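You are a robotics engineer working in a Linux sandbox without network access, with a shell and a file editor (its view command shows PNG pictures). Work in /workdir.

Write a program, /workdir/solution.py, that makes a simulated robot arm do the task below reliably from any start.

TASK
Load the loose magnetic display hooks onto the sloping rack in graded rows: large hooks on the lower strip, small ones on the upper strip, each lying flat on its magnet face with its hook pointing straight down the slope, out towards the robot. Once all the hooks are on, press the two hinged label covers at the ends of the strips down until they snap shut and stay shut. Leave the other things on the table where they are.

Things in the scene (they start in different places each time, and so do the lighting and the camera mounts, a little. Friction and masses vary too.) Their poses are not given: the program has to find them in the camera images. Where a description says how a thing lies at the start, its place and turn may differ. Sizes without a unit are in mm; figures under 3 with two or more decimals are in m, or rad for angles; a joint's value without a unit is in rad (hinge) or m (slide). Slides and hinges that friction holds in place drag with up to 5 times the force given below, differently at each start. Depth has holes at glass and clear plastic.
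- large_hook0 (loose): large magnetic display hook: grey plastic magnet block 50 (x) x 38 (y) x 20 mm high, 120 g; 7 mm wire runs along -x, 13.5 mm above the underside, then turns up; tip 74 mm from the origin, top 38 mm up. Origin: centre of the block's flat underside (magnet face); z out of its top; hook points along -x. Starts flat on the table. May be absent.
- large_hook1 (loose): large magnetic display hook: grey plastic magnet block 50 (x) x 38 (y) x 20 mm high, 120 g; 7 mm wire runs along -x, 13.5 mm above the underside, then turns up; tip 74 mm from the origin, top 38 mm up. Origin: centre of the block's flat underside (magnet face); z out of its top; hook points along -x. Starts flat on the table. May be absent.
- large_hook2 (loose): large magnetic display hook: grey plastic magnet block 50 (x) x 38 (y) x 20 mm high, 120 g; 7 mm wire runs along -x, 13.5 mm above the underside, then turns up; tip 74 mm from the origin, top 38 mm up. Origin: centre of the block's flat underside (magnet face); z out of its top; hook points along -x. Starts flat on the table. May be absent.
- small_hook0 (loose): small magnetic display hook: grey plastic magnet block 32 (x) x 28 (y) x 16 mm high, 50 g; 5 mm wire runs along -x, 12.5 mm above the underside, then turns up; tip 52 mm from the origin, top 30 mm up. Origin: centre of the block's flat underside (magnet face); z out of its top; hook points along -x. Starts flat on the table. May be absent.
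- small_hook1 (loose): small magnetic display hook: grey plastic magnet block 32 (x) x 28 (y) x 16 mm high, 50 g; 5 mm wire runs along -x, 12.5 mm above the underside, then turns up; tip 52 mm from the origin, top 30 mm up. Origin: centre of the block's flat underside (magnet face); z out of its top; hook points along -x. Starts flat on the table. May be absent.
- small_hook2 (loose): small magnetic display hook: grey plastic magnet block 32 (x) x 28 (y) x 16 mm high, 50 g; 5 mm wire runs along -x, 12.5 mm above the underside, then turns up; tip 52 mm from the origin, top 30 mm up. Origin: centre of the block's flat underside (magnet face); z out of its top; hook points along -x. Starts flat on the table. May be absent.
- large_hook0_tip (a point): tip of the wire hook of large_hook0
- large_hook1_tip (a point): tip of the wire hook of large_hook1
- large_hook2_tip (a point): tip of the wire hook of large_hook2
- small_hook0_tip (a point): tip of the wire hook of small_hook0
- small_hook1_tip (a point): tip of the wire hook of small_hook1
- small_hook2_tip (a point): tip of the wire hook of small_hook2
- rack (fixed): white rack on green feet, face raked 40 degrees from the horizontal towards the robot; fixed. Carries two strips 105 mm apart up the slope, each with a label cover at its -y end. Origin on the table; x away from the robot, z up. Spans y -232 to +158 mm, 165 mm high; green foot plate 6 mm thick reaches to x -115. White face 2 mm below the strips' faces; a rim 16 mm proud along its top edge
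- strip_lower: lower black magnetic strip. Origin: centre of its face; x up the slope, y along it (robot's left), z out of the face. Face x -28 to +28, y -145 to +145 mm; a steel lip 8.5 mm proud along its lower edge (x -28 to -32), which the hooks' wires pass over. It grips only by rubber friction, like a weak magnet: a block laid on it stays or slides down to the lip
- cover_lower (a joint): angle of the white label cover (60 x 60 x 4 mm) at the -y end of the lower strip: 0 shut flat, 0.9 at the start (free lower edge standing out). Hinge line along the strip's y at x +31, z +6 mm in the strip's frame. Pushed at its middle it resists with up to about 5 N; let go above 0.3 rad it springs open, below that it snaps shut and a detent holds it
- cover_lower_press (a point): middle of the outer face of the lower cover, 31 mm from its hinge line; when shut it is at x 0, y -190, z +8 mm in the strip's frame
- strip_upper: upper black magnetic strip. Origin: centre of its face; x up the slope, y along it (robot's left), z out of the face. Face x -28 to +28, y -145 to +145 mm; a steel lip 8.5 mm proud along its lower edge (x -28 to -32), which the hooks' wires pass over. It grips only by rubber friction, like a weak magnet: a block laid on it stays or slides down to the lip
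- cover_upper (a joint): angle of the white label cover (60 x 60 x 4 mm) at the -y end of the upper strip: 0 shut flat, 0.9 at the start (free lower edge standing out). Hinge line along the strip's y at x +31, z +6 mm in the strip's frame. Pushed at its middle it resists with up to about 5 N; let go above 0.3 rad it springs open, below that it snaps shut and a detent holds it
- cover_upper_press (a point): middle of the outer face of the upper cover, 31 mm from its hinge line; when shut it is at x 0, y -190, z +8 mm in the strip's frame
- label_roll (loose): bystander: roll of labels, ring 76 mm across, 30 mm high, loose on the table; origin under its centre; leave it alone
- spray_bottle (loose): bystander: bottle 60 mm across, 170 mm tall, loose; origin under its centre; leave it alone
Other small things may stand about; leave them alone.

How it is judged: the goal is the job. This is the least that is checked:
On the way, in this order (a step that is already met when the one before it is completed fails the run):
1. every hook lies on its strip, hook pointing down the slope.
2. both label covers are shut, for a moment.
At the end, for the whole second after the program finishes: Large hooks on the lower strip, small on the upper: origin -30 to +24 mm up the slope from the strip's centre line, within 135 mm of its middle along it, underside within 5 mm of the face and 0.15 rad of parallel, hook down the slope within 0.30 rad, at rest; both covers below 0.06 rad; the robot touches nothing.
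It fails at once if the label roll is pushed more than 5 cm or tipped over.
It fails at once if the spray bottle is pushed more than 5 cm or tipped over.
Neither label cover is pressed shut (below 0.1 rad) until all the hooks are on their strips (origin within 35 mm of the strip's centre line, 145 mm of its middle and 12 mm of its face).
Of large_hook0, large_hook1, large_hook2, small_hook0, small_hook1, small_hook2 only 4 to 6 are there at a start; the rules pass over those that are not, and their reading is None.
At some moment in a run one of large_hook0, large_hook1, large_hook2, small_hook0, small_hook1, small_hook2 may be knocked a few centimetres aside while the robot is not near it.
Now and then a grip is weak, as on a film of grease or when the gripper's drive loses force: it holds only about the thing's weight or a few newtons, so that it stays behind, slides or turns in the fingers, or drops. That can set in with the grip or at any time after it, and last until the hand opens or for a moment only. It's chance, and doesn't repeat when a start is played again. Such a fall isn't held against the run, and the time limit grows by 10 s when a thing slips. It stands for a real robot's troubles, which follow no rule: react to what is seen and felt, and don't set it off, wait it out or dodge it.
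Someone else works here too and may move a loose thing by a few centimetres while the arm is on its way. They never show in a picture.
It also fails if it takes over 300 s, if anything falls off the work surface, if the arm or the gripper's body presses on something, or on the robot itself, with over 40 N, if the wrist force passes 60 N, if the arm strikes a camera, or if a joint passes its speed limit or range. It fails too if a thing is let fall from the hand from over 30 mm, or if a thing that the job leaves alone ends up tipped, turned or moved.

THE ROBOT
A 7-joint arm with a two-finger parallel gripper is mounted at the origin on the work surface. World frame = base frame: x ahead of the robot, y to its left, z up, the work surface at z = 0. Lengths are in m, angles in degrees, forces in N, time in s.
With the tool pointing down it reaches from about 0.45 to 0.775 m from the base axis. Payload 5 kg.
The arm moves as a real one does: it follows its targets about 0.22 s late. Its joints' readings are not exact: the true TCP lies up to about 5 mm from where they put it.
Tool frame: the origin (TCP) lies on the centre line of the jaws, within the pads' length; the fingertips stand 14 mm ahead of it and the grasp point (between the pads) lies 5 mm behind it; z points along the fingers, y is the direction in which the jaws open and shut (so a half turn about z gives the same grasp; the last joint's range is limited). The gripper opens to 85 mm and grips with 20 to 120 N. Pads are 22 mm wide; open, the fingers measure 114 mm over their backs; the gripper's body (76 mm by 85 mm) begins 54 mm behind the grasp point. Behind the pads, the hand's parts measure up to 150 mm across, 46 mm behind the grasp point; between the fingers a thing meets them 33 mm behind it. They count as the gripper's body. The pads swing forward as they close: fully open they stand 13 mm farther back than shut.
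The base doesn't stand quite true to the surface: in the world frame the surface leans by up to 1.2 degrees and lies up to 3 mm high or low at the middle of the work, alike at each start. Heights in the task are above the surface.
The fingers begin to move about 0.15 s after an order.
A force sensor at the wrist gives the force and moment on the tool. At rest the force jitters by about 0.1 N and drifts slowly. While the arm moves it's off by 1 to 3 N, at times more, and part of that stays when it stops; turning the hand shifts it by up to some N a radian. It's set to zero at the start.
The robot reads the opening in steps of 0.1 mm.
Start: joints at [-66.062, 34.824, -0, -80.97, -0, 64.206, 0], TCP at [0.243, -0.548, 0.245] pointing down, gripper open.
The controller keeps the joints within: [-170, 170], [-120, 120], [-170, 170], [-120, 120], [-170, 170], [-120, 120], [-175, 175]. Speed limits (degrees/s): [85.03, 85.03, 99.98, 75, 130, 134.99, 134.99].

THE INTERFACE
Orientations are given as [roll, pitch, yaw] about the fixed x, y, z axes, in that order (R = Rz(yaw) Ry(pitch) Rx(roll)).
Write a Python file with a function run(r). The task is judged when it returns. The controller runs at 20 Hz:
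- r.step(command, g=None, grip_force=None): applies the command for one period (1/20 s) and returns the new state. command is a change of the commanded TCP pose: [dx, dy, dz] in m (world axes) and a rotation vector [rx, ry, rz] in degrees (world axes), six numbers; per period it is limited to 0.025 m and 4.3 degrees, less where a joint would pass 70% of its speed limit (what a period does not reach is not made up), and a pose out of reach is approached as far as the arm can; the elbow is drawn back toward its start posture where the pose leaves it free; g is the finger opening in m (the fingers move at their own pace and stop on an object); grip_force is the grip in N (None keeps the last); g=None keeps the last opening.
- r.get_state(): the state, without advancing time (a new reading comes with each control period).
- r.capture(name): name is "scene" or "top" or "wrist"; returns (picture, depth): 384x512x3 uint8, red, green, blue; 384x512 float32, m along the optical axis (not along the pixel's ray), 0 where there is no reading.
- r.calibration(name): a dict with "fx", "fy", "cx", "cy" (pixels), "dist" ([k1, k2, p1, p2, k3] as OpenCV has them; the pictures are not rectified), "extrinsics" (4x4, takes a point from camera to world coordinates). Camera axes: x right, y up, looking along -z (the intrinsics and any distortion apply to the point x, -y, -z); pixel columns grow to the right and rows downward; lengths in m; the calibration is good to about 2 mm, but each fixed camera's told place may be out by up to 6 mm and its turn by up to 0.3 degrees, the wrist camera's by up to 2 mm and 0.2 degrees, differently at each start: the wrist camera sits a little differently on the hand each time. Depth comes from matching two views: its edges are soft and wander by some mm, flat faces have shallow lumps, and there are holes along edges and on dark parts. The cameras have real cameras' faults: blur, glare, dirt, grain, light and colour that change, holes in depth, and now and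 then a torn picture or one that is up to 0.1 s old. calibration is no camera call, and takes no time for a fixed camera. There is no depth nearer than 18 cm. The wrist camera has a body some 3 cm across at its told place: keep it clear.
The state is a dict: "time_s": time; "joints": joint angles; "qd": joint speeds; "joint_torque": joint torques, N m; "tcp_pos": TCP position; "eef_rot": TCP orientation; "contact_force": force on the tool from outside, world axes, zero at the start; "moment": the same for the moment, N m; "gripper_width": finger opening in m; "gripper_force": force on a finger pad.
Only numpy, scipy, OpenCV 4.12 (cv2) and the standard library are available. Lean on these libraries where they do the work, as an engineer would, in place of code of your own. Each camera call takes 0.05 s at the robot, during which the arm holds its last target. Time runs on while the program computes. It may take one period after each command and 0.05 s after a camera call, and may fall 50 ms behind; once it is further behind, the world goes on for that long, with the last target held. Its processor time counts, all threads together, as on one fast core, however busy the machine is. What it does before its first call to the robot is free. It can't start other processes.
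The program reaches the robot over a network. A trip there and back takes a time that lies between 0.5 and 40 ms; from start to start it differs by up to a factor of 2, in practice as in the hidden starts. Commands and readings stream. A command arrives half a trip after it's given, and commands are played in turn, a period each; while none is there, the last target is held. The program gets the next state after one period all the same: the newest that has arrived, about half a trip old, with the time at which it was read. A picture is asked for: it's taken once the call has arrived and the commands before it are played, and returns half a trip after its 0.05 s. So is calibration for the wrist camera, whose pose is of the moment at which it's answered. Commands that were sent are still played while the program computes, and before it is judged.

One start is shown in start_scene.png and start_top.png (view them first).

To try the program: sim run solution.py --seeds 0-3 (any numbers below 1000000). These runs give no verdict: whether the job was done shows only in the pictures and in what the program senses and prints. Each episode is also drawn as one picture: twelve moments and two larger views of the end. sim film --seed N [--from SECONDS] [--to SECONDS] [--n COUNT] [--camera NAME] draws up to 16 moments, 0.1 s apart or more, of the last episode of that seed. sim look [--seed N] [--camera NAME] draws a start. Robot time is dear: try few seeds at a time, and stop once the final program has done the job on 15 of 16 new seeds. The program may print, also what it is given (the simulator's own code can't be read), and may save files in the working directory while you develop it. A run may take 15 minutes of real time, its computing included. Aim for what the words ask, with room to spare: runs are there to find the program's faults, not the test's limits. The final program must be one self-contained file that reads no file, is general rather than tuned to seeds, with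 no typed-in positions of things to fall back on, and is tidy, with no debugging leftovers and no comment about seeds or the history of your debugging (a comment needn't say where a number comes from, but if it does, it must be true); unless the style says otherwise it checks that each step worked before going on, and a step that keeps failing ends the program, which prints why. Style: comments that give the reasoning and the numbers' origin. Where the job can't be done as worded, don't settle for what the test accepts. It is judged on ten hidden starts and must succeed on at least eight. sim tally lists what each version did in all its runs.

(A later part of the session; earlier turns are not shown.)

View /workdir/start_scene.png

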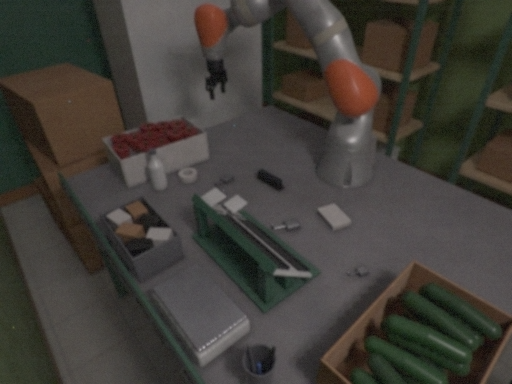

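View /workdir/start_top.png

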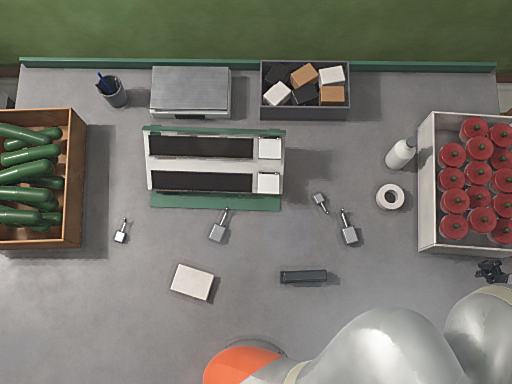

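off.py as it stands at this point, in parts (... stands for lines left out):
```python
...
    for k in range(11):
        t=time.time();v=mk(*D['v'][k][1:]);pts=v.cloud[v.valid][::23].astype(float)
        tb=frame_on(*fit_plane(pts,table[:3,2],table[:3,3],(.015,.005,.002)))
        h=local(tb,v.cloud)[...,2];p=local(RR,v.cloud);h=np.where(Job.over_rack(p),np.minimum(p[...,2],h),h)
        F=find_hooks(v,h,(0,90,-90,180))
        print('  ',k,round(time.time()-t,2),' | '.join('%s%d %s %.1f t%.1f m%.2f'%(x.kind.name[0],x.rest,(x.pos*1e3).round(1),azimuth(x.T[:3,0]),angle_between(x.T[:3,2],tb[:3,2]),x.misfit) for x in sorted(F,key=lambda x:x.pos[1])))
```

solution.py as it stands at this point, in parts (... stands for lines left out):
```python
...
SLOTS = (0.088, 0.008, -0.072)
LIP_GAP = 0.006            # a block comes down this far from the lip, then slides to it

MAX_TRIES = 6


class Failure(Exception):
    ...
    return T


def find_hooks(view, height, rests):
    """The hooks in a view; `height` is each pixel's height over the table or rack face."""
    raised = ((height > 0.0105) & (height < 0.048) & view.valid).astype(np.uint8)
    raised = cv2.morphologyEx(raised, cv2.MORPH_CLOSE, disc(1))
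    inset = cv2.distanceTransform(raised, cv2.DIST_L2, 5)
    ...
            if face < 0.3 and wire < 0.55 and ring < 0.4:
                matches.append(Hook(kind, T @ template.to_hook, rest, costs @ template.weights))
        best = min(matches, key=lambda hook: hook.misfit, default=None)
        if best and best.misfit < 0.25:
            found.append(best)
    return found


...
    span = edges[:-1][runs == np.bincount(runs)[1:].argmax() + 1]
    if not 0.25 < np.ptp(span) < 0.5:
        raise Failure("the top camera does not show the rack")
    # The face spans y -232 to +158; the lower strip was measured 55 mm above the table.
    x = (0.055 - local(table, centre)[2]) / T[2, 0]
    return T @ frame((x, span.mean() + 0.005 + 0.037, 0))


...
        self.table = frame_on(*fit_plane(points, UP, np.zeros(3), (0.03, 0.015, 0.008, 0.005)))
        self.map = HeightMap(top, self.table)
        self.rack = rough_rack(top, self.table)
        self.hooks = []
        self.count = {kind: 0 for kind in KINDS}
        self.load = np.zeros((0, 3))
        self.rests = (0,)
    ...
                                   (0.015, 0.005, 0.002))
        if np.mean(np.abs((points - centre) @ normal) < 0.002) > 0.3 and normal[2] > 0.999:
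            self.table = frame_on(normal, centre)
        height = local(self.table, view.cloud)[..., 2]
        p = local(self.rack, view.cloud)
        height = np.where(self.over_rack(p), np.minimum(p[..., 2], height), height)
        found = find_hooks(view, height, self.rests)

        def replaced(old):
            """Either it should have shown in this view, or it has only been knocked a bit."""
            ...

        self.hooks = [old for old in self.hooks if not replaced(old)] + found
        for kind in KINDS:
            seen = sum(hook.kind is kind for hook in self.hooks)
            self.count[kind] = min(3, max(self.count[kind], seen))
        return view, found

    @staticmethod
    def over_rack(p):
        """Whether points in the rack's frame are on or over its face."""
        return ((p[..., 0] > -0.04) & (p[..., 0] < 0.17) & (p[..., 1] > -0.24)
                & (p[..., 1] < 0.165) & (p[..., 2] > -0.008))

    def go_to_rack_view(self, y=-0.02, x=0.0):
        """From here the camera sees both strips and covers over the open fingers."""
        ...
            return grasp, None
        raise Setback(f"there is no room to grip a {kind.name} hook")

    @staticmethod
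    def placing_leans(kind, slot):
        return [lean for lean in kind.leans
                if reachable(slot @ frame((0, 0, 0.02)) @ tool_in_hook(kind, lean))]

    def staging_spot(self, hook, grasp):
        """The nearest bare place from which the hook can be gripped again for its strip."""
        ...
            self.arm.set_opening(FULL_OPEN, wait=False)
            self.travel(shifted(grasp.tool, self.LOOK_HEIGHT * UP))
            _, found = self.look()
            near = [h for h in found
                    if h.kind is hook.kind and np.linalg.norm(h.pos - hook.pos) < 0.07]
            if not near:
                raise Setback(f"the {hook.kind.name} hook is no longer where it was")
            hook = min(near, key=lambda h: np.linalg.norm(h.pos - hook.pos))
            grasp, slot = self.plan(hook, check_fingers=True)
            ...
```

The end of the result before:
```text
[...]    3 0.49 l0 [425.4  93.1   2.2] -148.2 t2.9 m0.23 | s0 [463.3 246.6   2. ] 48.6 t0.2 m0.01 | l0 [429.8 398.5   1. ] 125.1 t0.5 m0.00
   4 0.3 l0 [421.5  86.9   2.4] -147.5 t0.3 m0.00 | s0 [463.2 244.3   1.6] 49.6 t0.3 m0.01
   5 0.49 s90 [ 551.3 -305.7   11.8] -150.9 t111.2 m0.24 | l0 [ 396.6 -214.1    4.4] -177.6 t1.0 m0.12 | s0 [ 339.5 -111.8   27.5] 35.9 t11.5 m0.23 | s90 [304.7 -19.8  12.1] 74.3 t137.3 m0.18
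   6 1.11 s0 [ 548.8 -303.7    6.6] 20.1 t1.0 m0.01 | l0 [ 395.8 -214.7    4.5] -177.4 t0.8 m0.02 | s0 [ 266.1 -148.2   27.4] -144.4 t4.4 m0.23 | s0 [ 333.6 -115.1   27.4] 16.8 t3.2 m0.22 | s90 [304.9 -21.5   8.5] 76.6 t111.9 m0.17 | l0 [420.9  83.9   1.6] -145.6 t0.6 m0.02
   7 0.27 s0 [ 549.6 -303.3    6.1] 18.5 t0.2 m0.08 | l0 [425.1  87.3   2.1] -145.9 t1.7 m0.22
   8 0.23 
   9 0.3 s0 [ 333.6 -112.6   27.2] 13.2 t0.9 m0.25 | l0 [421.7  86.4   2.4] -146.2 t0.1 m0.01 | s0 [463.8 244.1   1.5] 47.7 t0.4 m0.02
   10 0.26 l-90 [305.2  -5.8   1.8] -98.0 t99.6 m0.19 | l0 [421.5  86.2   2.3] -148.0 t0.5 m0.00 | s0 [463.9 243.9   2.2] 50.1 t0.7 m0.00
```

```bash
cd /workdir; python3 - <<'E'
s=open('solution.py').read()
def rep(a,b):
    global s
    assert s.count(a)==1,a
    s=s.replace(a,b)
rep('''def find_hooks(view, height, rests):
    """The hooks in a view; `height` is each pixel's height over the table or rack face."""
''','''def find_hooks(view, height_of, rests):
    """The hooks in a view; `height_of` gives points' heights over the table or rack face."""
    height = height_of(view.cloud)
''')
rep('''        if best and best.misfit < 0.25:
            found.append(best)
''','''        if best is None:
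            continue
        # A poorer match, such as a half hidden hook, counts only if it lies flat.
        flat = np.abs(height_of(apply(best.T, best.kind.outline[:4]))).max() < 0.004
        if best.misfit < (DOUBTFUL if flat and best.rest == 0 else SURE):
            found.append(best)
''')
rep('''MAX_TRIES = 6
''','''# Template misfits: whole hooks mostly score under 0.1, other things 0.15 or more.
SURE, DOUBTFUL = 0.12, 0.22

MAX_TRIES = 8
''')
rep('''        height = local(self.table, view.cloud)[..., 2]
        p = local(self.rack, view.cloud)
        height = np.where(self.over_rack(p), np.minimum(p[..., 2], height), height)
        found = find_hooks(view, height, self.rests)
''','''        found = [hook for hook in find_hooks(view, self.height_of, self.rests)
                 if hook.misfit < SURE or
                 all(np.linalg.norm(hook.pos - place) > 0.02 for place in self.decoys)]
''')
rep("seen = sum(hook.kind is kind for hook in self.hooks)","seen = sum(hook.kind is kind and hook.misfit < SURE for hook in self.hooks)")
rep('''    @staticmethod
    def over_rack(p):
        """Whether points in the rack's frame are on or over its face."""
        return ((p[..., 0] > -0.04) & (p[..., 0] < 0.17) & (p[..., 1] > -0.24)
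                & (p[..., 1] < 0.165) & (p[..., 2] > -0.008))
''','''    def height_of(self, points):
        """Height over the rack's face for points that are over it, else over the table."""
        x, y, z = np.moveaxis(local(self.rack.astype(points.dtype), points), -1, 0)
        over_rack = (x > -0.04) & (x < 0.17) & (y > -0.24) & (y < 0.165) & (z > -0.008)
        return np.where(over_rack, z, local(self.table.astype(points.dtype), points)[..., 2])
''')
rep('''        self.hooks = []
''','''        self.hooks, self.decoys = [], []
''')
rep('''            near = [h for h in found
                    if h.kind is hook.kind and np.linalg.norm(h.pos - hook.pos) < 0.07]
            if not near:
''','''            near = [h for h in found if h.kind is hook.kind and h.misfit < SURE + 0.04
                    and np.linalg.norm(h.pos - hook.pos) < 0.07]
            if not near:
                self.decoys.append(hook.pos)
                self.hooks = [h for h in self.hooks if np.linalg.norm(h.pos - hook.pos) > 0.02]
''')
rep('''    # The face spans y -232 to +158; the lower strip was measured 55 mm above the table.
''','''    # The face ends at y +158; the lower strip was measured 55 mm above the table.
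''')
rep("span.mean() + 0.005 + 0.037","span.max() - 0.158")
open('solution.py','w').write(s)
s=open('off.py').read()
rep("h=local(tb,v.cloud)[...,2];p=local(RR,v.cloud);h=np.where(Job.over_rack(p),np.minimum(p[...,2],h),h)","J=Job.__new__(Job);J.rack=RR;J.table=tb;h=J.height_of")
rep("(0,90,-90,180)","(0,)")
open('off.py','w').write(s)
E
python3 off.py | cut -c1-230
cat > tail.py <<'E'

import pickle as _pk, time as _tm
class _Spy:
    def __init__(s,r): s.r=r; s.log=[]; s.pics=[]; s.t=0; s.last=[]
    def get_state(s): return s.r.get_state()
    def step(s,c,g=None,grip_force=None):
        st=s.r.step(c,g=g,grip_force=grip_force); s.log.append((st,np.array(c),g)); s.t=st['time_s']; return st
    def capture(s,n):
        x=s.r.capture(n); s.last=(s.last+[x])[-3:]; return x
    def calibration(s,n):
        c=s.r.calibration(n)
        if s.last: s.pics.append((s.t,n,c,s.last)); s.last=[]
        return c
_run=run
_sd=Job.set_down
def _sd2(self,*a,**k):
    self.arm.wait(.3); self.wrist.view(); _tr=self.travel
    def tr(*a,**k):
        _tr(*a,**k); self.wrist.view()
    self.travel=tr
    try: return _sd(self,*a,**k)
    finally: del self.travel
Job.set_down=_sd2
def run(r):
    s=_Spy(r); name='d/run_%d.pkl'%(_tm.time()*1000%1e8); print(name)
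    try: _run(s)
    finally:
        q=np.array([x[0]['joints'] for x in s.log]); print('qmin',q.min(0).round(),'qmax',q.max(0).round())
        _pk.dump((s.log,s.pics),open(name,'wb'))
E
cat solution.py tail.py > t.py; sim run t.py --seeds 0-1
```

```text
d/start_21301372.pkl [0.586 0.041 0.063] -1.1
d/start_21301419.pkl [0.577 0.012 0.064] -7.7
d/start_21301421.pkl [0.584 0.007 0.057] -9.6
d/start_21301471.pkl [0.567 0.024 0.056] 4.1
d/start_21308905.pkl [0.588 0.104 0.048] -8.0
d/start_21309179.pkl [ 0.571 -0.052  0.05 ] -5.4
d/sur_21427025.pkl [0.584 0.007 0.057] -9.6
 exact (array([0.581 , 0.0168, 0.0605]), np.float64(-9.13), [0.9363105683399203, 0.9295487430038126]) 0.11673498153686523
 exact (array([0.5802, 0.0175, 0.0605]), np.float64(-9.16), [0.9541996986743644, 0.9365701072459294]) 0.11407732963562012
   0 0.42 s0 [ 383.4 -271.     6. ] -68.6 t1.4 m0.03 | l0 [434.   52.6   4.7] -113.7 t1.8 m0.19
   1 0.2 s0 [ 383.8 -267.7    5.3] -67.6 t4.0 m0.01 | s0 [428.9 -58.6   4.7] -101.8 t1.7 m0.04 | l0 [434.8  55.1   4.6] -116.8 t0.7 m0.02 | s0 [441.4 252.6   3.9] 156.5 t2.5 m0.08
   2 0.15 s0 [427.8 -54.4   3.7] -105.4 t0.3 m0.13 | l0 [435.   58.7   3.6] -115.8 t1.0 m0.07 | s0 [441.1 256.    3.3] 152.2 t1.1 m0.06 | l0 [454.6 364.3   3.3] -172.2 t0.7 m0.01
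   3 0.13 l0 [434.8  59.4   3.3] -116.1 t0.2 m0.14 | s0 [441.3 256.    3. ] 152.0 t1.4 m0.00 | l0 [455.2 363.6   3.1] -170.6 t0.2 m0.00
   4 0.11 s0 [428.4 -56.6   4.2] -104.1 t1.4 m0.04 | l0 [435.9  56.9   4. ] -115.8 t0.1 m0.02 | s0 [440.8 253.2   3.6] 154.9 t0.9 m0.04
   5 0.19 s0 [ 383.9 -268.3    5.4] -68.7 t0.7 m0.05 | s0 [428.  -59.7   4.8] -103.8 t1.1 m0.01 | l0 [434.6  53.7   4.5] -116.9 t0.3 m0.14
   6 0.23 s0 [ 384.  -268.9    5.9] -68.2 t0.7 m0.06 | s0 [428.4 -59.1   5.2] -101.6 t1.0 m0.15 | l0 [434.8  54.    4.8] -115.3 t0.5 m0.01
   7 0.1 l0 [434.9  55.8   4.6] -115.9 t1.2 m0.08
   8 0.11 
   9 0.12 s0 [429.3 -56.6   4.4] -103.0 t0.7 m0.04 | l0 [435.8  57.    4.2] -116.1 t0.6 m0.01 | s0 [440.8 253.6   3.6] 154.9 t1.0 m0.03
   10 0.15 s0 [427.6 -58.5   5.3] -107.0 t0.6 m0.04 | l0 [434.9  55.7   4.5] -116.5 t0.4 m0.00 | s0 [441.2 252.2   2.7] 154.2 t1.0 m0.00 | l0 [645.8 294.4   4.4] -12.9 t0.2 m0.01
d/sur_21427094.pkl [0.567 0.024 0.056] 4.1
 exact (array([0.5749, 0.0335, 0.0606]), np.float64(4.45), [0.9553129775789665, 0.945997653323296]) 0.10829567909240723
 exact (array([0.5743, 0.0345, 0.0606]), np.float64(4.39), [0.965077055260811, 0.9562583132625628]) 0.11070823669433594
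   0 0.34 l0 [ 413.5 -386.     7.4] -98.6 t0.4 m0.03 | s0 [457.9 -42.6   5.3] 40.8 t0.1 m0.11
   1 0.21 s0 [459.2 -39.4   5.1] 41.9 t0.7 m0.04 | s0 [444.  120.7   4. ] -48.3 t0.8 m0.07 | s0 [321.6 306.9   1.9] 104.3 t1.7 m0.16
   2 0.22 s0 [457.7 -35.    4.3] 44.7 t2.2 m0.04 | s0 [443.  124.5   3.7] -43.0 t1.9 m0.11 | l0 [515.5 304.9   3.8] 51.4 t0.2 m0.02 | s0 [320.6 310.6   2.1] 106.3 t0.5 m0.08
   3 0.2 s0 [442.6 124.5   3.4] -45.2 t1.6 m0.05 | l0 [515.1 305.2   3.3] 51.7 t0.1 m0.01 | s0 [320.  310.8   1.9] 107.6 t0.5 m0.01
   4 0.09 s0 [458.9 -37.4   4.4] 43.4 t0.7 m0.00 | s0 [444.7 121.6   3.7] -45.8 t0.6 m0.01
   5 0.08 s0 [458.4 -39.8   4.7] 43.0 t1.3 m0.01
   6 0.24 l0 [ 413.9 -383.8    7. ] -98.8 t0.7 m0.08 | s0 [457.7 -40.1   5.2] 43.2 t0.4 m0.06 | s0 [443.3 119.1   3.9] -47.4 t1.1 m0.07
   7 0.16 s0 [444.2 120.3   4.1] -45.1 t1.1 m0.09
   8 0.19 
   9 0.12 s0 [458.6 -37.6   5. ] 44.4 t0.5 m0.01 | s0 [444.7 121.4   4.1] -45.3 t1.4 m0.08 | l0 [516.5 302.3   3.6] 50.7 t0.9 m0.02
   10 0.15 s0 [457.3 -40.9   5.1] 46.5 t1.6 m0.01 | s0 [442.9 117.9   4. ] -46.3 t0.6 m0.02 | l0 [514.2 297.6   3.5] 51.7 t0.4 m0.00
d/sur_21427102.pkl [0.577 0.012 0.064] -7.7
 exact (array([0.575 , 0.0248, 0.0588]), np.float64(-8.49), [0.9521586989975275, 0.9511464042437616]) 0.10908269882202148
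 exact (array([0.5748, 0.0253, 0.059 ]), np.float64(-8.46), [None, 0.9485676013099803]) 0.10919427871704102
   0 0.44 s0 [ 548.  -306.     6.1] 18.0 t1.1 m0.02 | l0 [ 378.  -208.5    3.7] -176.3 t0.1 m0.01
   1 0.15 l0 [ 379.4 -204.7    4.1] -177.3 t0.4 m0.04 | l0 [421.8  85.    2.1] -145.3 t1.2 m0.01 | s0 [463.6 243.5   1.4] 47.2 t1.8 m0.07
   2 0.15 l0 [421.   89.    2.4] -147.7 t1.5 m0.03 | s0 [463.1 246.7   1.9] 49.4 t0.7 m0.05 | l0 [430.2 398.3   1. ] 124.4 t0.9 m0.00
   3 0.15 s0 [463.3 246.6   2. ] 48.6 t0.2 m0.01 | l0 [429.8 398.5   1. ] 125.1 t0.5 m0.00
   4 0.1 l0 [421.5  86.9   2.4] -147.5 t0.3 m0.00 | s0 [463.2 244.3   1.6] 49.6 t0.3 m0.01
   5 0.19 l0 [ 396.6 -214.1    4.4] -177.6 t1.0 m0.12
   6 0.38 s0 [ 548.8 -303.7    6.6] 20.1 t1.0 m0.01 | l0 [ 395.8 -214.7    4.5] -177.4 t0.8 m0.02 | l0 [420.9  83.9   1.6] -145.6 t0.6 m0.02
   7 0.11 s0 [ 549.6 -303.3    6.1] 18.5 t0.2 m0.08
   8 0.11 
   9 0.12 l0 [421.7  86.4   2.4] -146.2 t0.1 m0.01 | s0 [463.8 244.1   1.5] 47.7 t0.4 m0.02
   10 0.12 l0 [421.5  86.2   2.3] -148.0 t0.5 m0.00 | s0 [463.9 243.9   2.2] 50.1 t0.7 m0.00
seed 0: stopped at 182.96 s: the program stopped with an error, or used up its computing time (182.96 s, 5.54 s of it while the program computed)
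  peaks (forces smoothed over 0.04 s; joint_speed as a share of its limit): {'wrist_N': 49.83, 'joint_speed': 0.57}; upsets: ['large_hook1 knocked at 52.8 s']
  printed:
    Traceback (most recent call last):
      File "/workdir/t.py", line 1060, in run
        _pk.dump((s.log,s.pics),open(name,'wb'))
        ~~~~~~~~^^^^^^^^^^^^^^^^^^^^^^^^^^^^^^^^
    OSError: [Errno 27] File too large
    d/run_21942589.pkl
      10.8 s  found 3 large and 3 small hooks
      14.6 s  large hook at [0.452 0.364 0.003] goes to its strip
      27.1 s  touched down +0.5 mm from the expected height
      35.5 s  large hook at [0.434 0.053 0.004] goes to its strip
      45.0 s  touched down +2.3 mm from the expected height
      53.5 s  small hook at [0.439 0.255 0.003] goes to its strip
      65.6 s  touched down +0.2 mm from the expected height
      74.3 s  large hook at [0.471 0.041 0.004] goes to its strip
      84.1 s  touched down +0.5 mm from the expected height
      91.4 s  small hook at [ 0.427 -0.061  0.005] goes to its strip
     101.7 s  touched down +0.3 mm from the expected height
     109.9 s  small hook at [ 0.383 -0.272  0.006] goes to its strip
     121.0 s  touched down +0.6 mm from the expected height
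     140.8 s  large hook at [0.649 0.295 0.004] goes to its strip
     150.9 s  touched down +0.8 mm from the expected height
     182.8 s  covers (upper, lower): 0.01 rad, 0.01 rad
     182.8 s  done: large at [ -1. -72.   1.] mm, large at [-2. 87.  1.] mm, large at [-2.  7.  1.] mm, small at [-11. -71.   1.] mm, small at [-11.   7.   1.] mm, small at [-12.  87.   0.] mm
    qmin [ -66.   17.  -31. -119.  -41.    4. -130.] qmax [ 52.  79.  22. -33.  45.  88.  76.]
seed 1: stopped at 151.85 s: the program stopped with an error, or used up its computing time (151.85 s, 4.44 s of it while the program computed)
  peaks (forces smoothed over 0.04 s; joint_speed as a share of its limit): {'wrist_N': 49.6, 'joint_speed': 0.56}; upsets: ['small_hook0 knocked at 44.2 s']
  printed:
    Traceback (most recent call last):
      File "/workdir/t.py", line 1060, in run
        _pk.dump((s.log,s.pics),open(name,'wb'))
        ~~~~~~~~^^^^^^^^^^^^^^^^^^^^^^^^^^^^^^^^
    OSError: [Errno 27] File too large
    d/run_21942542.pkl
      11.5 s  found 2 large and 2 small hooks
      14.4 s  large hook at [0.516 0.305 0.003] goes to its strip
      25.1 s  touched down +0.2 mm from the expected height
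      33.4 s  large hook at [ 0.409 -0.387  0.007] goes to a free spot
      46.5 s  touched down +0.3 mm from the expected height
      51.1 s  large hook at [ 0.344 -0.338  0.006] goes to its strip
      61.4 s  touched down +3.9 mm from the expected height
      68.6 s  small hook at [0.446 0.12  0.004] goes to its strip
      79.6 s  touched down +0.2 mm from the expected height
      89.5 s  small hook at [0.42  0.018 0.004] goes to its strip
      98.8 s  touched down +2.6 mm from the expected height
     108.3 s  small hook at [0.316 0.31  0.002] goes to its strip
     119.8 s  touched down +0.8 mm from the expected height
     151.6 s  covers (upper, lower): -0.00 rad, 0.00 rad
     151.6 s  done: large at [-3. 88.  0.] mm, large at [-1.  8.  0.] mm, small at [-11. -70.   0.] mm, small at [-12.   9.   1.] mm, small at [-13.  88.   0.] mm
    qmin [ -66.   17.  -36. -118.  -26.    5. -123.] qmax [ 51.  63.  22. -67.  45.  74. 135.]
seed 0 drawn, picture: /workdir/pics/film_11_0.png
seed 1 drawn, picture: /workdir/pics/film_11_1.png
2 run
```

View /workdir/pics/film_11_0.png

```bash
cd /workdir; ls -la d; sim film --seed 0 --from 52.6 --to 53.7 --n 12 --camera top; cat > lg.py <<'E'
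import pickletools,pickle,sys
E
```

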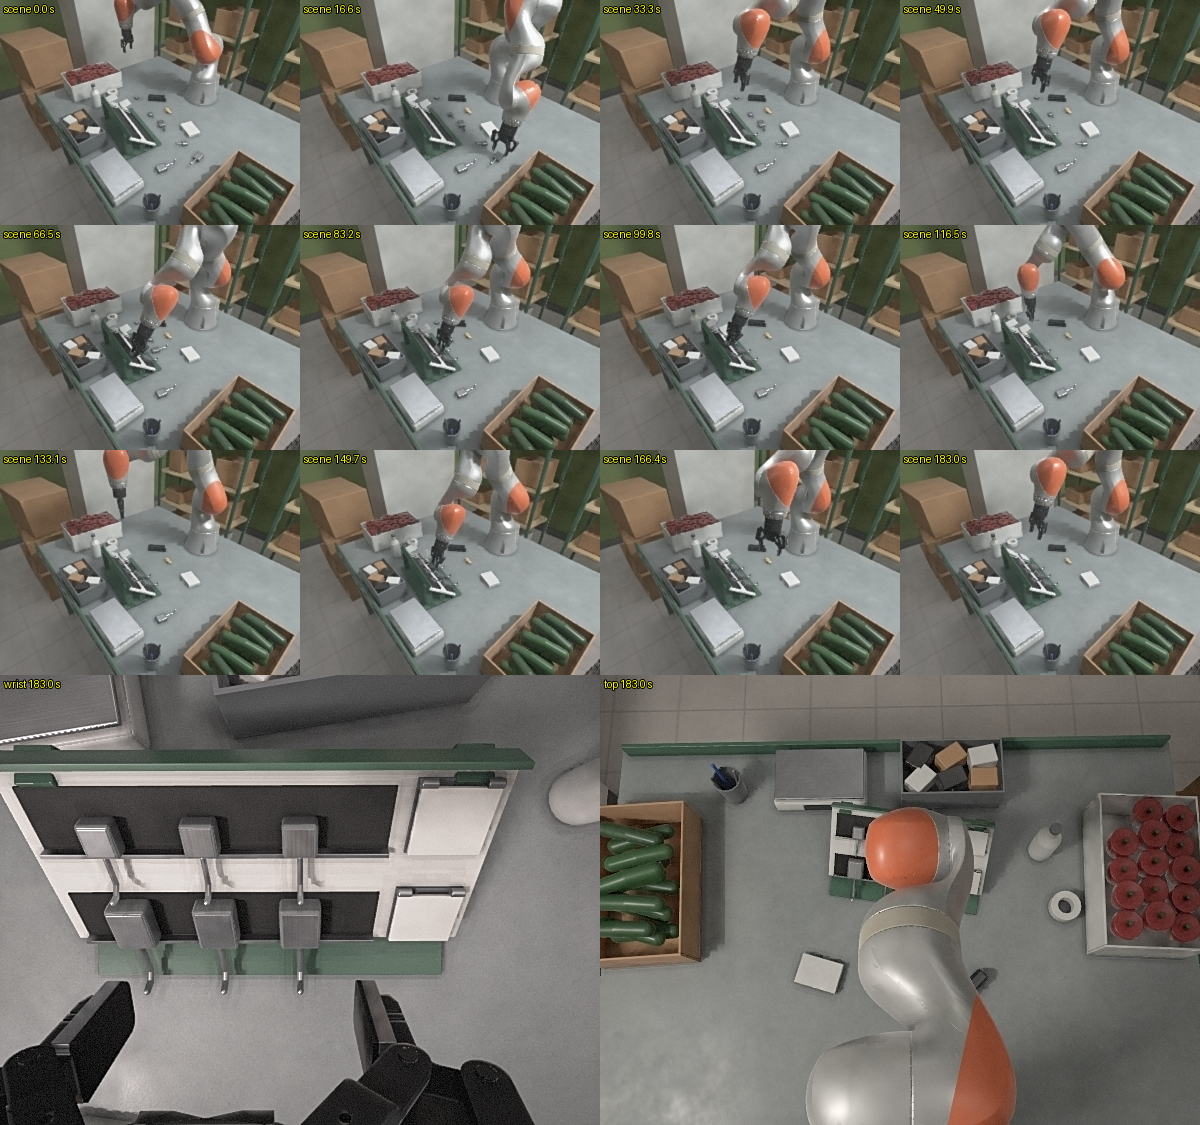

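```text
total 393232
drwxr-xr-x 2 agent agent     4096 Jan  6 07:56 .
drwxr-xr-x 4 agent agent     4096 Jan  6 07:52 ..
-rw-r--r-- 1 agent agent 67108864 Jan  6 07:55 run_21942542.pkl
-rw-r--r-- 1 agent agent 67108864 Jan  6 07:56 run_21942589.pkl
-rw-r--r-- 1 agent agent 16517954 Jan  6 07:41 start_21301372.pkl
-rw-r--r-- 1 agent agent 16517954 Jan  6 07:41 start_21301419.pkl
-rw-r--r-- 1 agent agent 16517954 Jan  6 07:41 start_21301421.pkl
-rw-r--r-- 1 agent agent 16517954 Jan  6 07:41 start_21301471.pkl
-rw-r--r-- 1 agent agent 16517954 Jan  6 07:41 start_21308905.pkl
-rw-r--r-- 1 agent agent 16517954 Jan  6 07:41 start_21309179.pkl
-rw-r--r-- 1 agent agent 56440288 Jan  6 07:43 sur_21427025.pkl
-rw-r--r-- 1 agent agent 56440288 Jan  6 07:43 sur_21427094.pkl
-rw-r--r-- 1 agent agent 56440288 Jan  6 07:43 sur_21427102.pkl
picture: /workdir/pics/part_0_0.png
```

View /workdir/pics/part_0_0.png

```bash
cd /workdir; cat > lg.py <<'E'
import pickle,sys,numpy as np
def load(f):
    u=pickle._Unpickler(open(f,'rb'))
    try: return u.load()
    except Exception:
        L=[x for s in u.metastack+[u.stack] for x in s]
        log=L[0]; pics=[x for x in L if isinstance(x,tuple) and len(x)==4 and isinstance(x[1],str) and x[1] in('top','wrist')]
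        return log,pics
if __name__=='__main__':
  for f in sys.argv[1:]:
    log,pics=load(f);print(len(log),[round(p[0],1) for p in pics])
    F=np.array([np.linalg.norm(s['contact_force']) for s,c,g in log])
    show=np.convolve(F>8,np.ones(7),'same')>0
    n=0
    for (s,c,g),k in zip(log,show):
        if k and n<150: n+=1;print('%.2f'%s['time_s'],(s['tcp_pos']*1e3).round(1),s['contact_force'].round(1),(c[:3]*1e3).round(2),round(s['gripper_width']*1e3,1),round(s['gripper_force'],1))
E
python3 lg.py d/run_21942542.pkl
```

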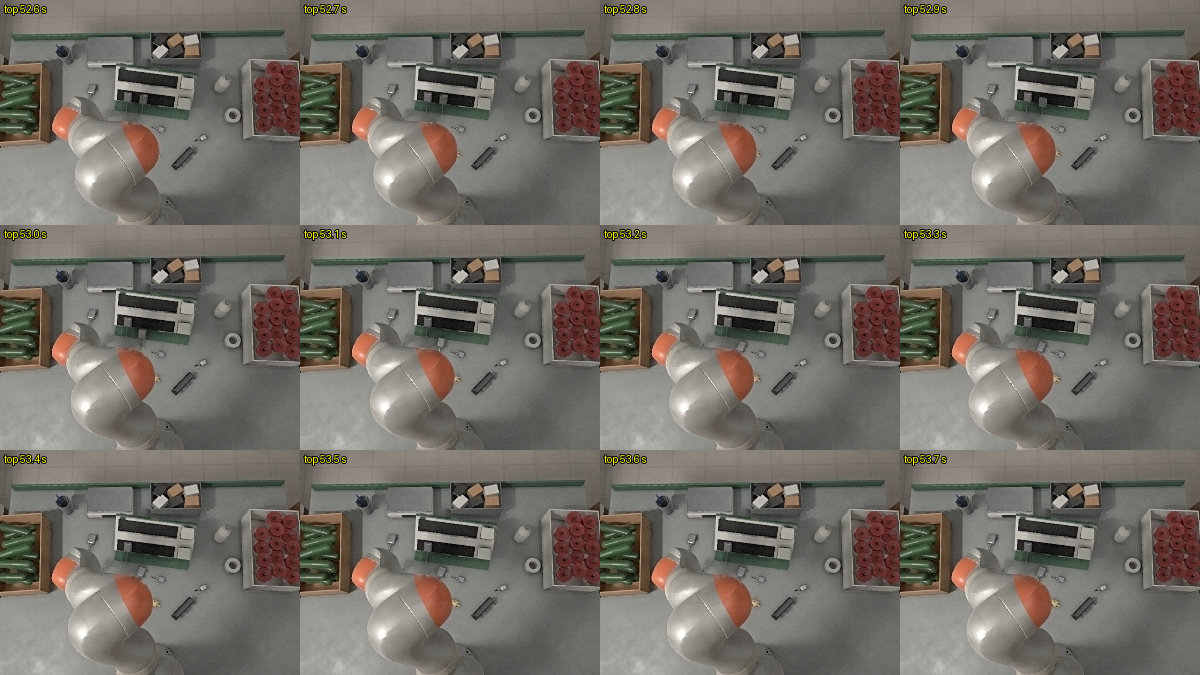

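```text
2783 [0, 2.5, 5.6, 5.6, 8.7, 11.5, 14.4, 20.2, 22.7, 30.0, 33.4, 38.8, 44.1, 51.1, 56.9]
24.62 [557.  121.1  78.5] [-0.1  1.3 -1.1] [ 0.19  0.01 -0.22] 36.9 40.1
24.68 [557.2 121.1  78.3] [ 0.1  1.2 -1. ] [ 0.19  0.01 -0.22] 36.9 40.1
24.73 [557.4 121.1  78.1] [ 0.2  1.3 -0.8] [ 0.19  0.01 -0.22] 36.9 40.1
24.77 [557.5 121.2  77.9] [-7.  -0.2 11.8] [ 0.19  0.01 -0.22] 36.9 41.8
24.82 [557.6 121.2  77.8] [-19.1  -1.7  31.3] [-0.93 -0.09  0.97] 36.9 44.2
24.88 [557.7 121.2  77.7] [-26.5  -2.9  43.1] [0. 0. 0.] 36.9 45.8
24.93 [557.6 121.2  77.8] [-21.7  -2.3  34.4] [0. 0. 0.] 36.9 44.8
24.98 [557.6 121.1  77.8] [-15.3  -1.9  24.3] [0. 0. 0.] 36.9 43.5
25.02 [557.6 121.1  77.9] [-10.7  -1.6  17.7] [0. 0. 0.] 36.9 42.6
25.07 [557.6 121.1  77.9] [-7.7 -1.2 13.2] [0. 0. 0.] 36.9 42.0
25.12 [557.6 121.1  77.9] [-6.  -0.9 10. ] [0. 0. 0.] 36.9 41.6
25.18 [557.5 121.1  77.9] [-4.5 -0.6  8.4] [-0.11 -0.01  0.13] 36.9 41.3
25.23 [557.5 121.1  77.9] [-3.8 -0.6  6.7] [-0.23 -0.02  0.27] 36.9 41.1
25.27 [557.5 121.1  77.9] [-1.5 -0.1  3.3] [-0.11 -0.01  0.13] 36.9 40.6
25.32 [557.4 121.1  78. ] [ 0.5  1.1 -1. ] [0. 0. 0.] 36.9 40.1
37.79 [ 409.  -384.6   23.7] [-0.2  1.5 -0.1] [0. 0. 0.] 45.3 0.0
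37.84 [ 409.  -384.6   23.7] [-2.2  1.6  6.2] [0. 0. 0.] 37.9 5.7
37.89 [ 409.1 -384.7   23.9] [-0.6  1.9  7.6] [0. 0. 0.] 37.0 40.1
37.94 [ 409.1 -384.7   23.9] [-0.8  2.2  8.2] [0. 0. 0.] 37.0 40.0
37.99 [ 409.1 -384.7   23.9] [-0.5  2.2  8.1] [0. 0. 0.] 37.0 40.0
38.04 [ 409.1 -384.7   23.9] [-0.9  2.1  8.1] [-0.    0.    0.22] 37.0 40.0
38.09 [ 409.1 -384.7   23.9] [-0.7  2.2  7.6] [-0.01  0.01  0.95] 37.0 40.0
38.14 [ 409.1 -384.7   23.9] [-0.2  1.5  3.6] [-0.01  0.02  2.08] 37.0 39.6
38.19 [ 409.  -384.6   24.1] [-0.4  1.8 -1.8] [-0.02  0.03  3.21] 37.0 40.0
45.95 [ 337.3 -338.7   23.4] [-1.3  0.6 -0.7] [ 0.   -0.   -0.29] 37.0 40.1
46.00 [ 337.3 -338.7   23.1] [-1.4  0.7 -0.7] [ 0.   -0.   -0.29] 37.0 40.1
46.05 [ 337.3 -338.7   22.8] [-2.2  1.1  3.1] [ 0.   -0.   -0.29] 37.0 40.5
46.10 [ 337.3 -338.7   22.7] [-5.9  4.8 26.7] [ 0.   -0.   -0.29] 37.0 43.3
46.15 [ 337.3 -338.7   22.6] [-9.   7.4 42.4] [-0.03  0.02  1.47] 37.0 45.1
46.20 [ 337.3 -338.7   22.6] [-11.2   9.2  53.1] [0. 0. 0.] 37.0 46.4
46.25 [ 337.4 -338.7   22.6] [-9.5  7.6 42. ] [0. 0. 0.] 37.0 45.1
46.30 [ 337.4 -338.7   22.7] [-7.4  6.  30.9] [0. 0. 0.] 37.0 43.8
46.35 [ 337.3 -338.7   22.7] [-5.9  4.6 23.2] [0. 0. 0.] 37.0 42.8
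46.40 [ 337.3 -338.7   22.7] [-4.8  3.8 18.1] [0. 0. 0.] 37.0 42.2
46.45 [ 337.3 -338.7   22.8] [-4.3  3.  14.8] [0. 0. 0.] 37.0 41.8
46.50 [ 337.3 -338.7   22.8] [-3.8  2.7 12.6] [0. 0. 0.] 37.0 41.6
46.55 [ 337.3 -338.7   22.8] [-3.3  2.4 11.4] [0. 0. 0.] 37.0 41.4
46.60 [ 337.3 -338.7   22.8] [-3.1  2.2 10.5] [0. 0. 0.] 37.0 41.3
46.65 [ 337.3 -338.7   22.7] [-1.2  0.3  0.3] [0. 0. 0.] 40.5 0.0
46.70 [ 337.3 -338.7   22.7] [-1.6  0.5  0.3] [0. 0. 0.] 47.8 0.0
46.75 [ 337.3 -338.7   22.7] [-1.4  0.6  0.3] [0. 0. 0.] 51.8 0.0
55.81 [ 344.  -338.3   25.3] [ 0.6  1.  -0.4] [0. 0. 0.] 52.5 0.0
55.86 [ 344.  -338.3   25.3] [ 0.6  1.1 -0.4] [0. 0. 0.] 45.3 0.0
55.91 [ 344.  -338.3   25.3] [2.2 0.9 3.3] [0. 0. 0.] 37.9 4.5
55.96 [ 344.  -338.4   25.5] [1.1 1.6 8. ] [0. 0. 0.] 36.9 39.8
56.01 [ 344.  -338.4   25.5] [1.  1.6 8.5] [0. 0. 0.] 36.9 39.9
56.06 [ 344.  -338.4   25.5] [0.9 1.7 8.6] [0. 0. 0.] 36.9 39.9
56.11 [ 344.  -338.4   25.5] [0.9 1.6 8.6] [-0.    0.    0.22] 36.9 39.9
56.16 [ 344.  -338.4   25.5] [0.8 1.8 8.1] [-0.01  0.01  0.95] 36.9 39.9
56.21 [ 344.  -338.4   25.5] [0.8 1.3 4.2] [-0.01  0.02  2.08] 36.9 39.5
56.26 [ 344.  -338.3   25.7] [ 0.9  0.8 -1.7] [-0.02  0.02  3.21] 36.9 40.0
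56.31 [ 343.9 -338.3   26.3] [ 0.4  0.9 -2. ] [-0.03  0.03  3.94] 36.9 40.0
60.92 [560.4  41.2  81.8] [ 0.1  1.3 -0.8] [ 0.19  0.01 -0.22] 36.7 45.9
60.97 [560.8  41.2  81.4] [ 0.2  1.3 -0.8] [ 0.19  0.01 -0.22] 36.7 45.9
61.02 [561.1  41.2  81. ] [-1.   1.2  3.1] [ 0.19  0.01 -0.22] 36.7 46.3
61.07 [561.4  41.2  80.8] [-4.1  0.7 10.5] [ 0.19  0.01 -0.22] 36.7 47.1
61.12 [561.7  41.3  80.7] [-7.   0.3 17.8] [-0.94 -0.08  1.21] 36.7 47.9
61.17 [562.   41.3  80.5] [-9.3  0.2 23.3] [0. 0. 0.] 36.7 48.6
61.22 [562.   41.3  80.6] [-9.6  0.3 21.3] [0. 0. 0.] 36.7 48.5
61.27 [561.8  41.2  80.7] [-7.7  0.3 16.9] [0. 0. 0.] 36.7 48.0
61.32 [561.7  41.2  80.7] [-6.5  0.3 13.6] [0. 0. 0.] 36.7 47.6
61.37 [561.6  41.2  80.8] [-5.7  0.1 11.3] [0. 0. 0.] 36.7 47.4
61.42 [561.5  41.2  80.8] [-5.   0.3  9.8] [0. 0. 0.] 36.7 47.2
61.47 [561.5  41.2  80.8] [-4.5  0.2  8.9] [-0.11 -0.01  0.13] 36.7 47.1
61.52 [561.4  41.2  80.9] [-4.1  0.1  8.3] [-0.23 -0.02  0.27] 36.7 47.0
61.57 [561.4  41.2  80.9] [-3.6 -0.   6.8] [-0.11 -0.01  0.13] 36.7 46.9
61.62 [561.3  41.2  80.9] [-2.8  0.1  4.9] [0. 0. 0.] 36.7 46.6
61.67 [561.2  41.2  81. ] [-1.9  0.4  2.6] [0. 0. 0.] 36.7 46.4
73.23 [444.9 120.7  21.9] [0.4 0.2 0.2] [0. 0. 0.] 42.5 0.0
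73.28 [444.9 120.7  21.9] [ 0.2 -0.   0.2] [0. 0. 0.] 35.2 0.0
73.33 [444.9 120.7  21.9] [1.4 0.2 6.7] [0. 0. 0.] 27.8 7.8
73.38 [445.  120.7  22.1] [-0.8 -1.1 11.6] [0. 0. 0.] 26.9 38.6
73.43 [445.  120.7  22.1] [-1.1 -1.  11.8] [0. 0. 0.] 26.9 38.6
73.48 [444.9 120.7  22.1] [-1.2 -0.9 11.8] [0. 0. 0.] 26.9 38.6
73.53 [445.  120.7  22.1] [-1.1 -1.  11.7] [-0.   -0.    0.22] 26.9 38.6
73.58 [444.9 120.7  22.1] [-0.9 -1.1 11.3] [-0.01 -0.    0.95] 26.9 38.6
73.63 [444.9 120.7  22.2] [-0.5 -0.5  6.8] [-0.03 -0.    2.08] 26.9 38.7
73.68 [444.9 120.7  22.3] [ 0.2  0.2 -0.9] [-0.04 -0.    3.21] 26.9 39.2
73.73 [444.9 120.7  22.9] [ 0.3 -0.1 -1. ] [-0.05 -0.    3.94] 26.9 39.2
79.14 [629.8 126.7 139.5] [ 0.3  1.1 -0.3] [ 0.19  0.01 -0.22] 26.9 39.2
79.19 [630.  126.8 139.3] [ 0.2  0.9 -0.3] [ 0.19  0.01 -0.22] 26.9 39.2
79.24 [630.1 126.8 139. ] [ 0.1  0.8 -0.2] [ 0.19  0.01 -0.22] 26.9 39.2
79.29 [630.3 126.8 138.8] [-8.4  0.3 10.5] [ 0.19  0.01 -0.22] 26.9 40.6
79.34 [630.4 126.8 138.7] [-20.5  -1.5  25.5] [-0.9  -0.08  0.98] 26.9 42.8
79.39 [630.5 126.8 138.7] [-28.7  -2.2  35. ] [0. 0. 0.] 26.9 44.2
79.44 [630.4 126.8 138.7] [-23.9  -1.8  28.7] [0. 0. 0.] 26.9 43.3
79.49 [630.4 126.8 138.8] [-17.   -1.1  20.5] [0. 0. 0.] 26.9 42.2
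79.54 [630.4 126.8 138.8] [-12.5  -0.5  14.9] [0. 0. 0.] 26.9 41.4
79.59 [630.3 126.8 138.8] [-9.1 -0.2 11.1] [0. 0. 0.] 26.9 40.8
79.64 [630.3 126.8 138.8] [-6.9 -0.1  8.7] [0. 0. 0.] 26.9 40.5
79.69 [630.3 126.8 138.8] [-5.4  0.3  7.2] [-0.11 -0.01  0.13] 26.9 40.2
79.74 [630.3 126.8 138.8] [-4.3  0.4  5.6] [-0.23 -0.02  0.27] 26.9 40.0
79.79 [630.3 126.8 138.9] [-1.5  0.7  2.2] [-0.11 -0.01  0.13] 26.9 39.6
79.84 [630.2 126.8 138.9] [ 0.2  0.9 -0. ] [0. 0. 0.] 26.9 39.2
92.97 [419.4  18.1  22.3] [ 0.5  1.1 -0. ] [0. 0. 0.] 42.5 0.0
93.02 [419.4  18.1  22.3] [ 0.6  1.1 -0.2] [0. 0. 0.] 35.2 0.0
93.07 [419.4  18.1  22.3] [0.9 2.7 3.6] [0. 0. 0.] 27.7 3.8
93.12 [419.4  18.1  22.4] [-0.2  1.3 11. ] [0. 0. 0.] 26.9 38.9
93.17 [419.4  18.1  22.4] [-0.4  1.2 11.3] [0. 0. 0.] 26.9 38.9
93.22 [419.4  18.1  22.4] [-0.5  1.2 11.1] [0. 0. 0.] 26.9 38.9
93.27 [419.4  18.1  22.4] [-0.3  1.3 11.5] [-0.   -0.    0.22] 26.9 38.9
93.32 [419.4  18.1  22.4] [-0.4  1.3 10.6] [-0.   -0.    0.95] 26.9 38.8
93.37 [419.4  18.1  22.5] [-0.   1.1  5.8] [-0.   -0.    2.08] 26.9 38.9
93.42 [419.4  18.1  22.6] [ 0.7  1.3 -1.1] [-0.   -0.    3.21] 26.7 39.4
93.47 [419.4  18.1  23.3] [ 0.5  0.7 -1.3] [-0.   -0.    3.94] 26.7 39.4
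98.28 [634.3  46.9 141.4] [ 0.2  1.  -0. ] [ 0.19  0.01 -0.22] 26.5 44.4
98.33 [634.5  46.9 141.1] [ 0.1  0.8 -0.1] [ 0.19  0.01 -0.22] 26.5 44.4
98.38 [634.8  46.9 140.9] [0.2 0.8 0. ] [ 0.19  0.01 -0.22] 26.5 44.4
98.42 [634.9  46.9 140.7] [-15.   -0.4  18.6] [ 0.19  0.01 -0.22] 26.5 46.9
98.47 [635.   46.9 140.6] [-25.9  -1.3  31.8] [-0.99 -0.08  1.04] 26.5 48.8
98.53 [635.1  46.9 140.5] [-33.5  -2.   41.1] [0. 0. 0.] 26.5 50.1
98.58 [635.   46.9 140.6] [-28.2  -1.5  34. ] [0. 0. 0.] 26.5 49.2
98.62 [635.   46.9 140.6] [-21.3  -1.1  25.4] [0. 0. 0.] 26.5 48.0
98.67 [634.9  46.9 140.7] [-16.2  -0.5  19.3] [0. 0. 0.] 26.5 47.2
98.72 [634.9  46.9 140.7] [-12.9  -0.2  15.3] [0. 0. 0.] 26.5 46.6
98.78 [634.9  46.9 140.7] [-10.4  -0.1  12.6] [0. 0. 0.] 26.5 46.2
98.83 [634.8  46.9 140.7] [-9.1  0.  10.9] [-0.11 -0.01  0.13] 26.5 46.0
98.88 [634.8  46.9 140.7] [-7.7  0.2  9.5] [-0.23 -0.02  0.27] 26.5 45.8
98.92 [634.8  46.9 140.8] [-5.1  0.2  6.2] [-0.11 -0.01  0.13] 26.5 45.3
98.97 [634.8  46.9 140.8] [-0.7  0.7  0.9] [0. 0. 0.] 26.5 44.6
99.03 [634.7  46.9 140.9] [ 0.   1.  -0.1] [ 0.33  0.03 -0.39] 26.5 44.4
99.08 [634.6  46.9 140.9] [-0.1  0.9  0.1] [0. 0. 0.] 26.5 44.4
100.17 [632.3  46.7 138.7] [2.2 1.3 3.1] [-0.22 -0.02 -0.19] 26.5 44.6
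100.22 [632.2  46.7 138.7] [3.2 1.1 4.5] [-0.11 -0.01 -0.1 ] 26.5 44.7
100.28 [632.2  46.7 138.6] [3.8 1.5 6.3] [1.28 0.1  1.09] 26.5 44.8
100.33 [632.2  46.7 138.6] [4.2 1.6 7. ] [0. 0. 0.] 26.5 44.8
100.38 [632.2  46.7 138.6] [3.6 1.5 5.4] [0. 0. 0.] 26.5 44.7
100.42 [632.2  46.7 138.7] [2.9 1.3 3.5] [0. 0. 0.] 26.5 44.6
100.47 [632.3  46.7 138.7] [2.4 1.1 2.6] [0. 0. 0.] 26.5 44.5
112.87 [316.4 309.8  20.2] [-0.6  1.5  0.1] [0. 0. 0.] 42.5 0.0
112.92 [316.4 309.8  20.2] [-0.7  1.5 -0. ] [0. 0. 0.] 35.2 0.0
112.97 [316.4 309.8  20.2] [-3.   0.2  5.5] [0. 0. 0.] 27.8 5.3
113.02 [316.5 309.8  20.3] [-2.1  1.4 11. ] [0. 0. 0.] 26.9 38.8
113.07 [316.5 309.8  20.3] [-1.9  1.1 10.8] [0. 0. 0.] 26.9 38.8
113.12 [316.5 309.8  20.3] [-1.9  1.4 10.7] [0. 0. 0.] 26.9 38.8
113.17 [316.5 309.8  20.3] [-2.   1.3 10.8] [0.   0.   0.22] 26.9 38.8
113.22 [316.5 309.8  20.3] [-1.9  1.3 10.1] [0.   0.   0.95] 26.9 38.7
113.27 [316.5 309.8  20.4] [-1.2  1.4  5.5] [0.   0.01 2.08] 26.9 38.9
113.32 [316.4 309.8  20.5] [-0.5  1.6 -1. ] [0.   0.01 3.21] 26.7 39.3
113.37 [316.4 309.7  21.2] [-0.7  1.4 -1.1] [0.   0.02 3.94] 26.7 39.3
119.33 [641.9 -32.8 139.7] [-0.3  1.1  0. ] [ 0.19  0.01 -0.22] 26.7 39.3
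119.38 [642.1 -32.8 139.5] [-0.2  1.1 -0.2] [ 0.19  0.01 -0.22] 26.7 39.3
119.42 [642.3 -32.7 139.3] [-3.8  1.1  5.3] [ 0.19  0.01 -0.22] 26.7 40.2
119.47 [642.4 -32.7 139.1] [-19.    0.1  22.9] [-0.91 -0.06  0.97] 26.7 42.6
119.53 [642.4 -32.7 139.1] [-27.1  -0.3  32.4] [0. 0. 0.] 26.7 44.0
119.58 [642.4 -32.7 139.1] [-22.1   0.3  26. ] [0. 0. 0.] 26.7 43.2
119.62 [642.4 -32.7 139.2] [-15.5   0.4  17.9] [0. 0. 0.] 26.7 42.0
119.67 [642.3 -32.8 139.2] [-10.9   0.6  12.5] [0. 0. 0.] 26.7 41.2
119.72 [642.3 -32.7 139.2] [-7.5  0.7  8.9] [0. 0. 0.] 26.7 40.7
119.78 [642.3 -32.7 139.3] [-5.6  0.8  6.4] [0. 0. 0.] 26.7 40.3
```

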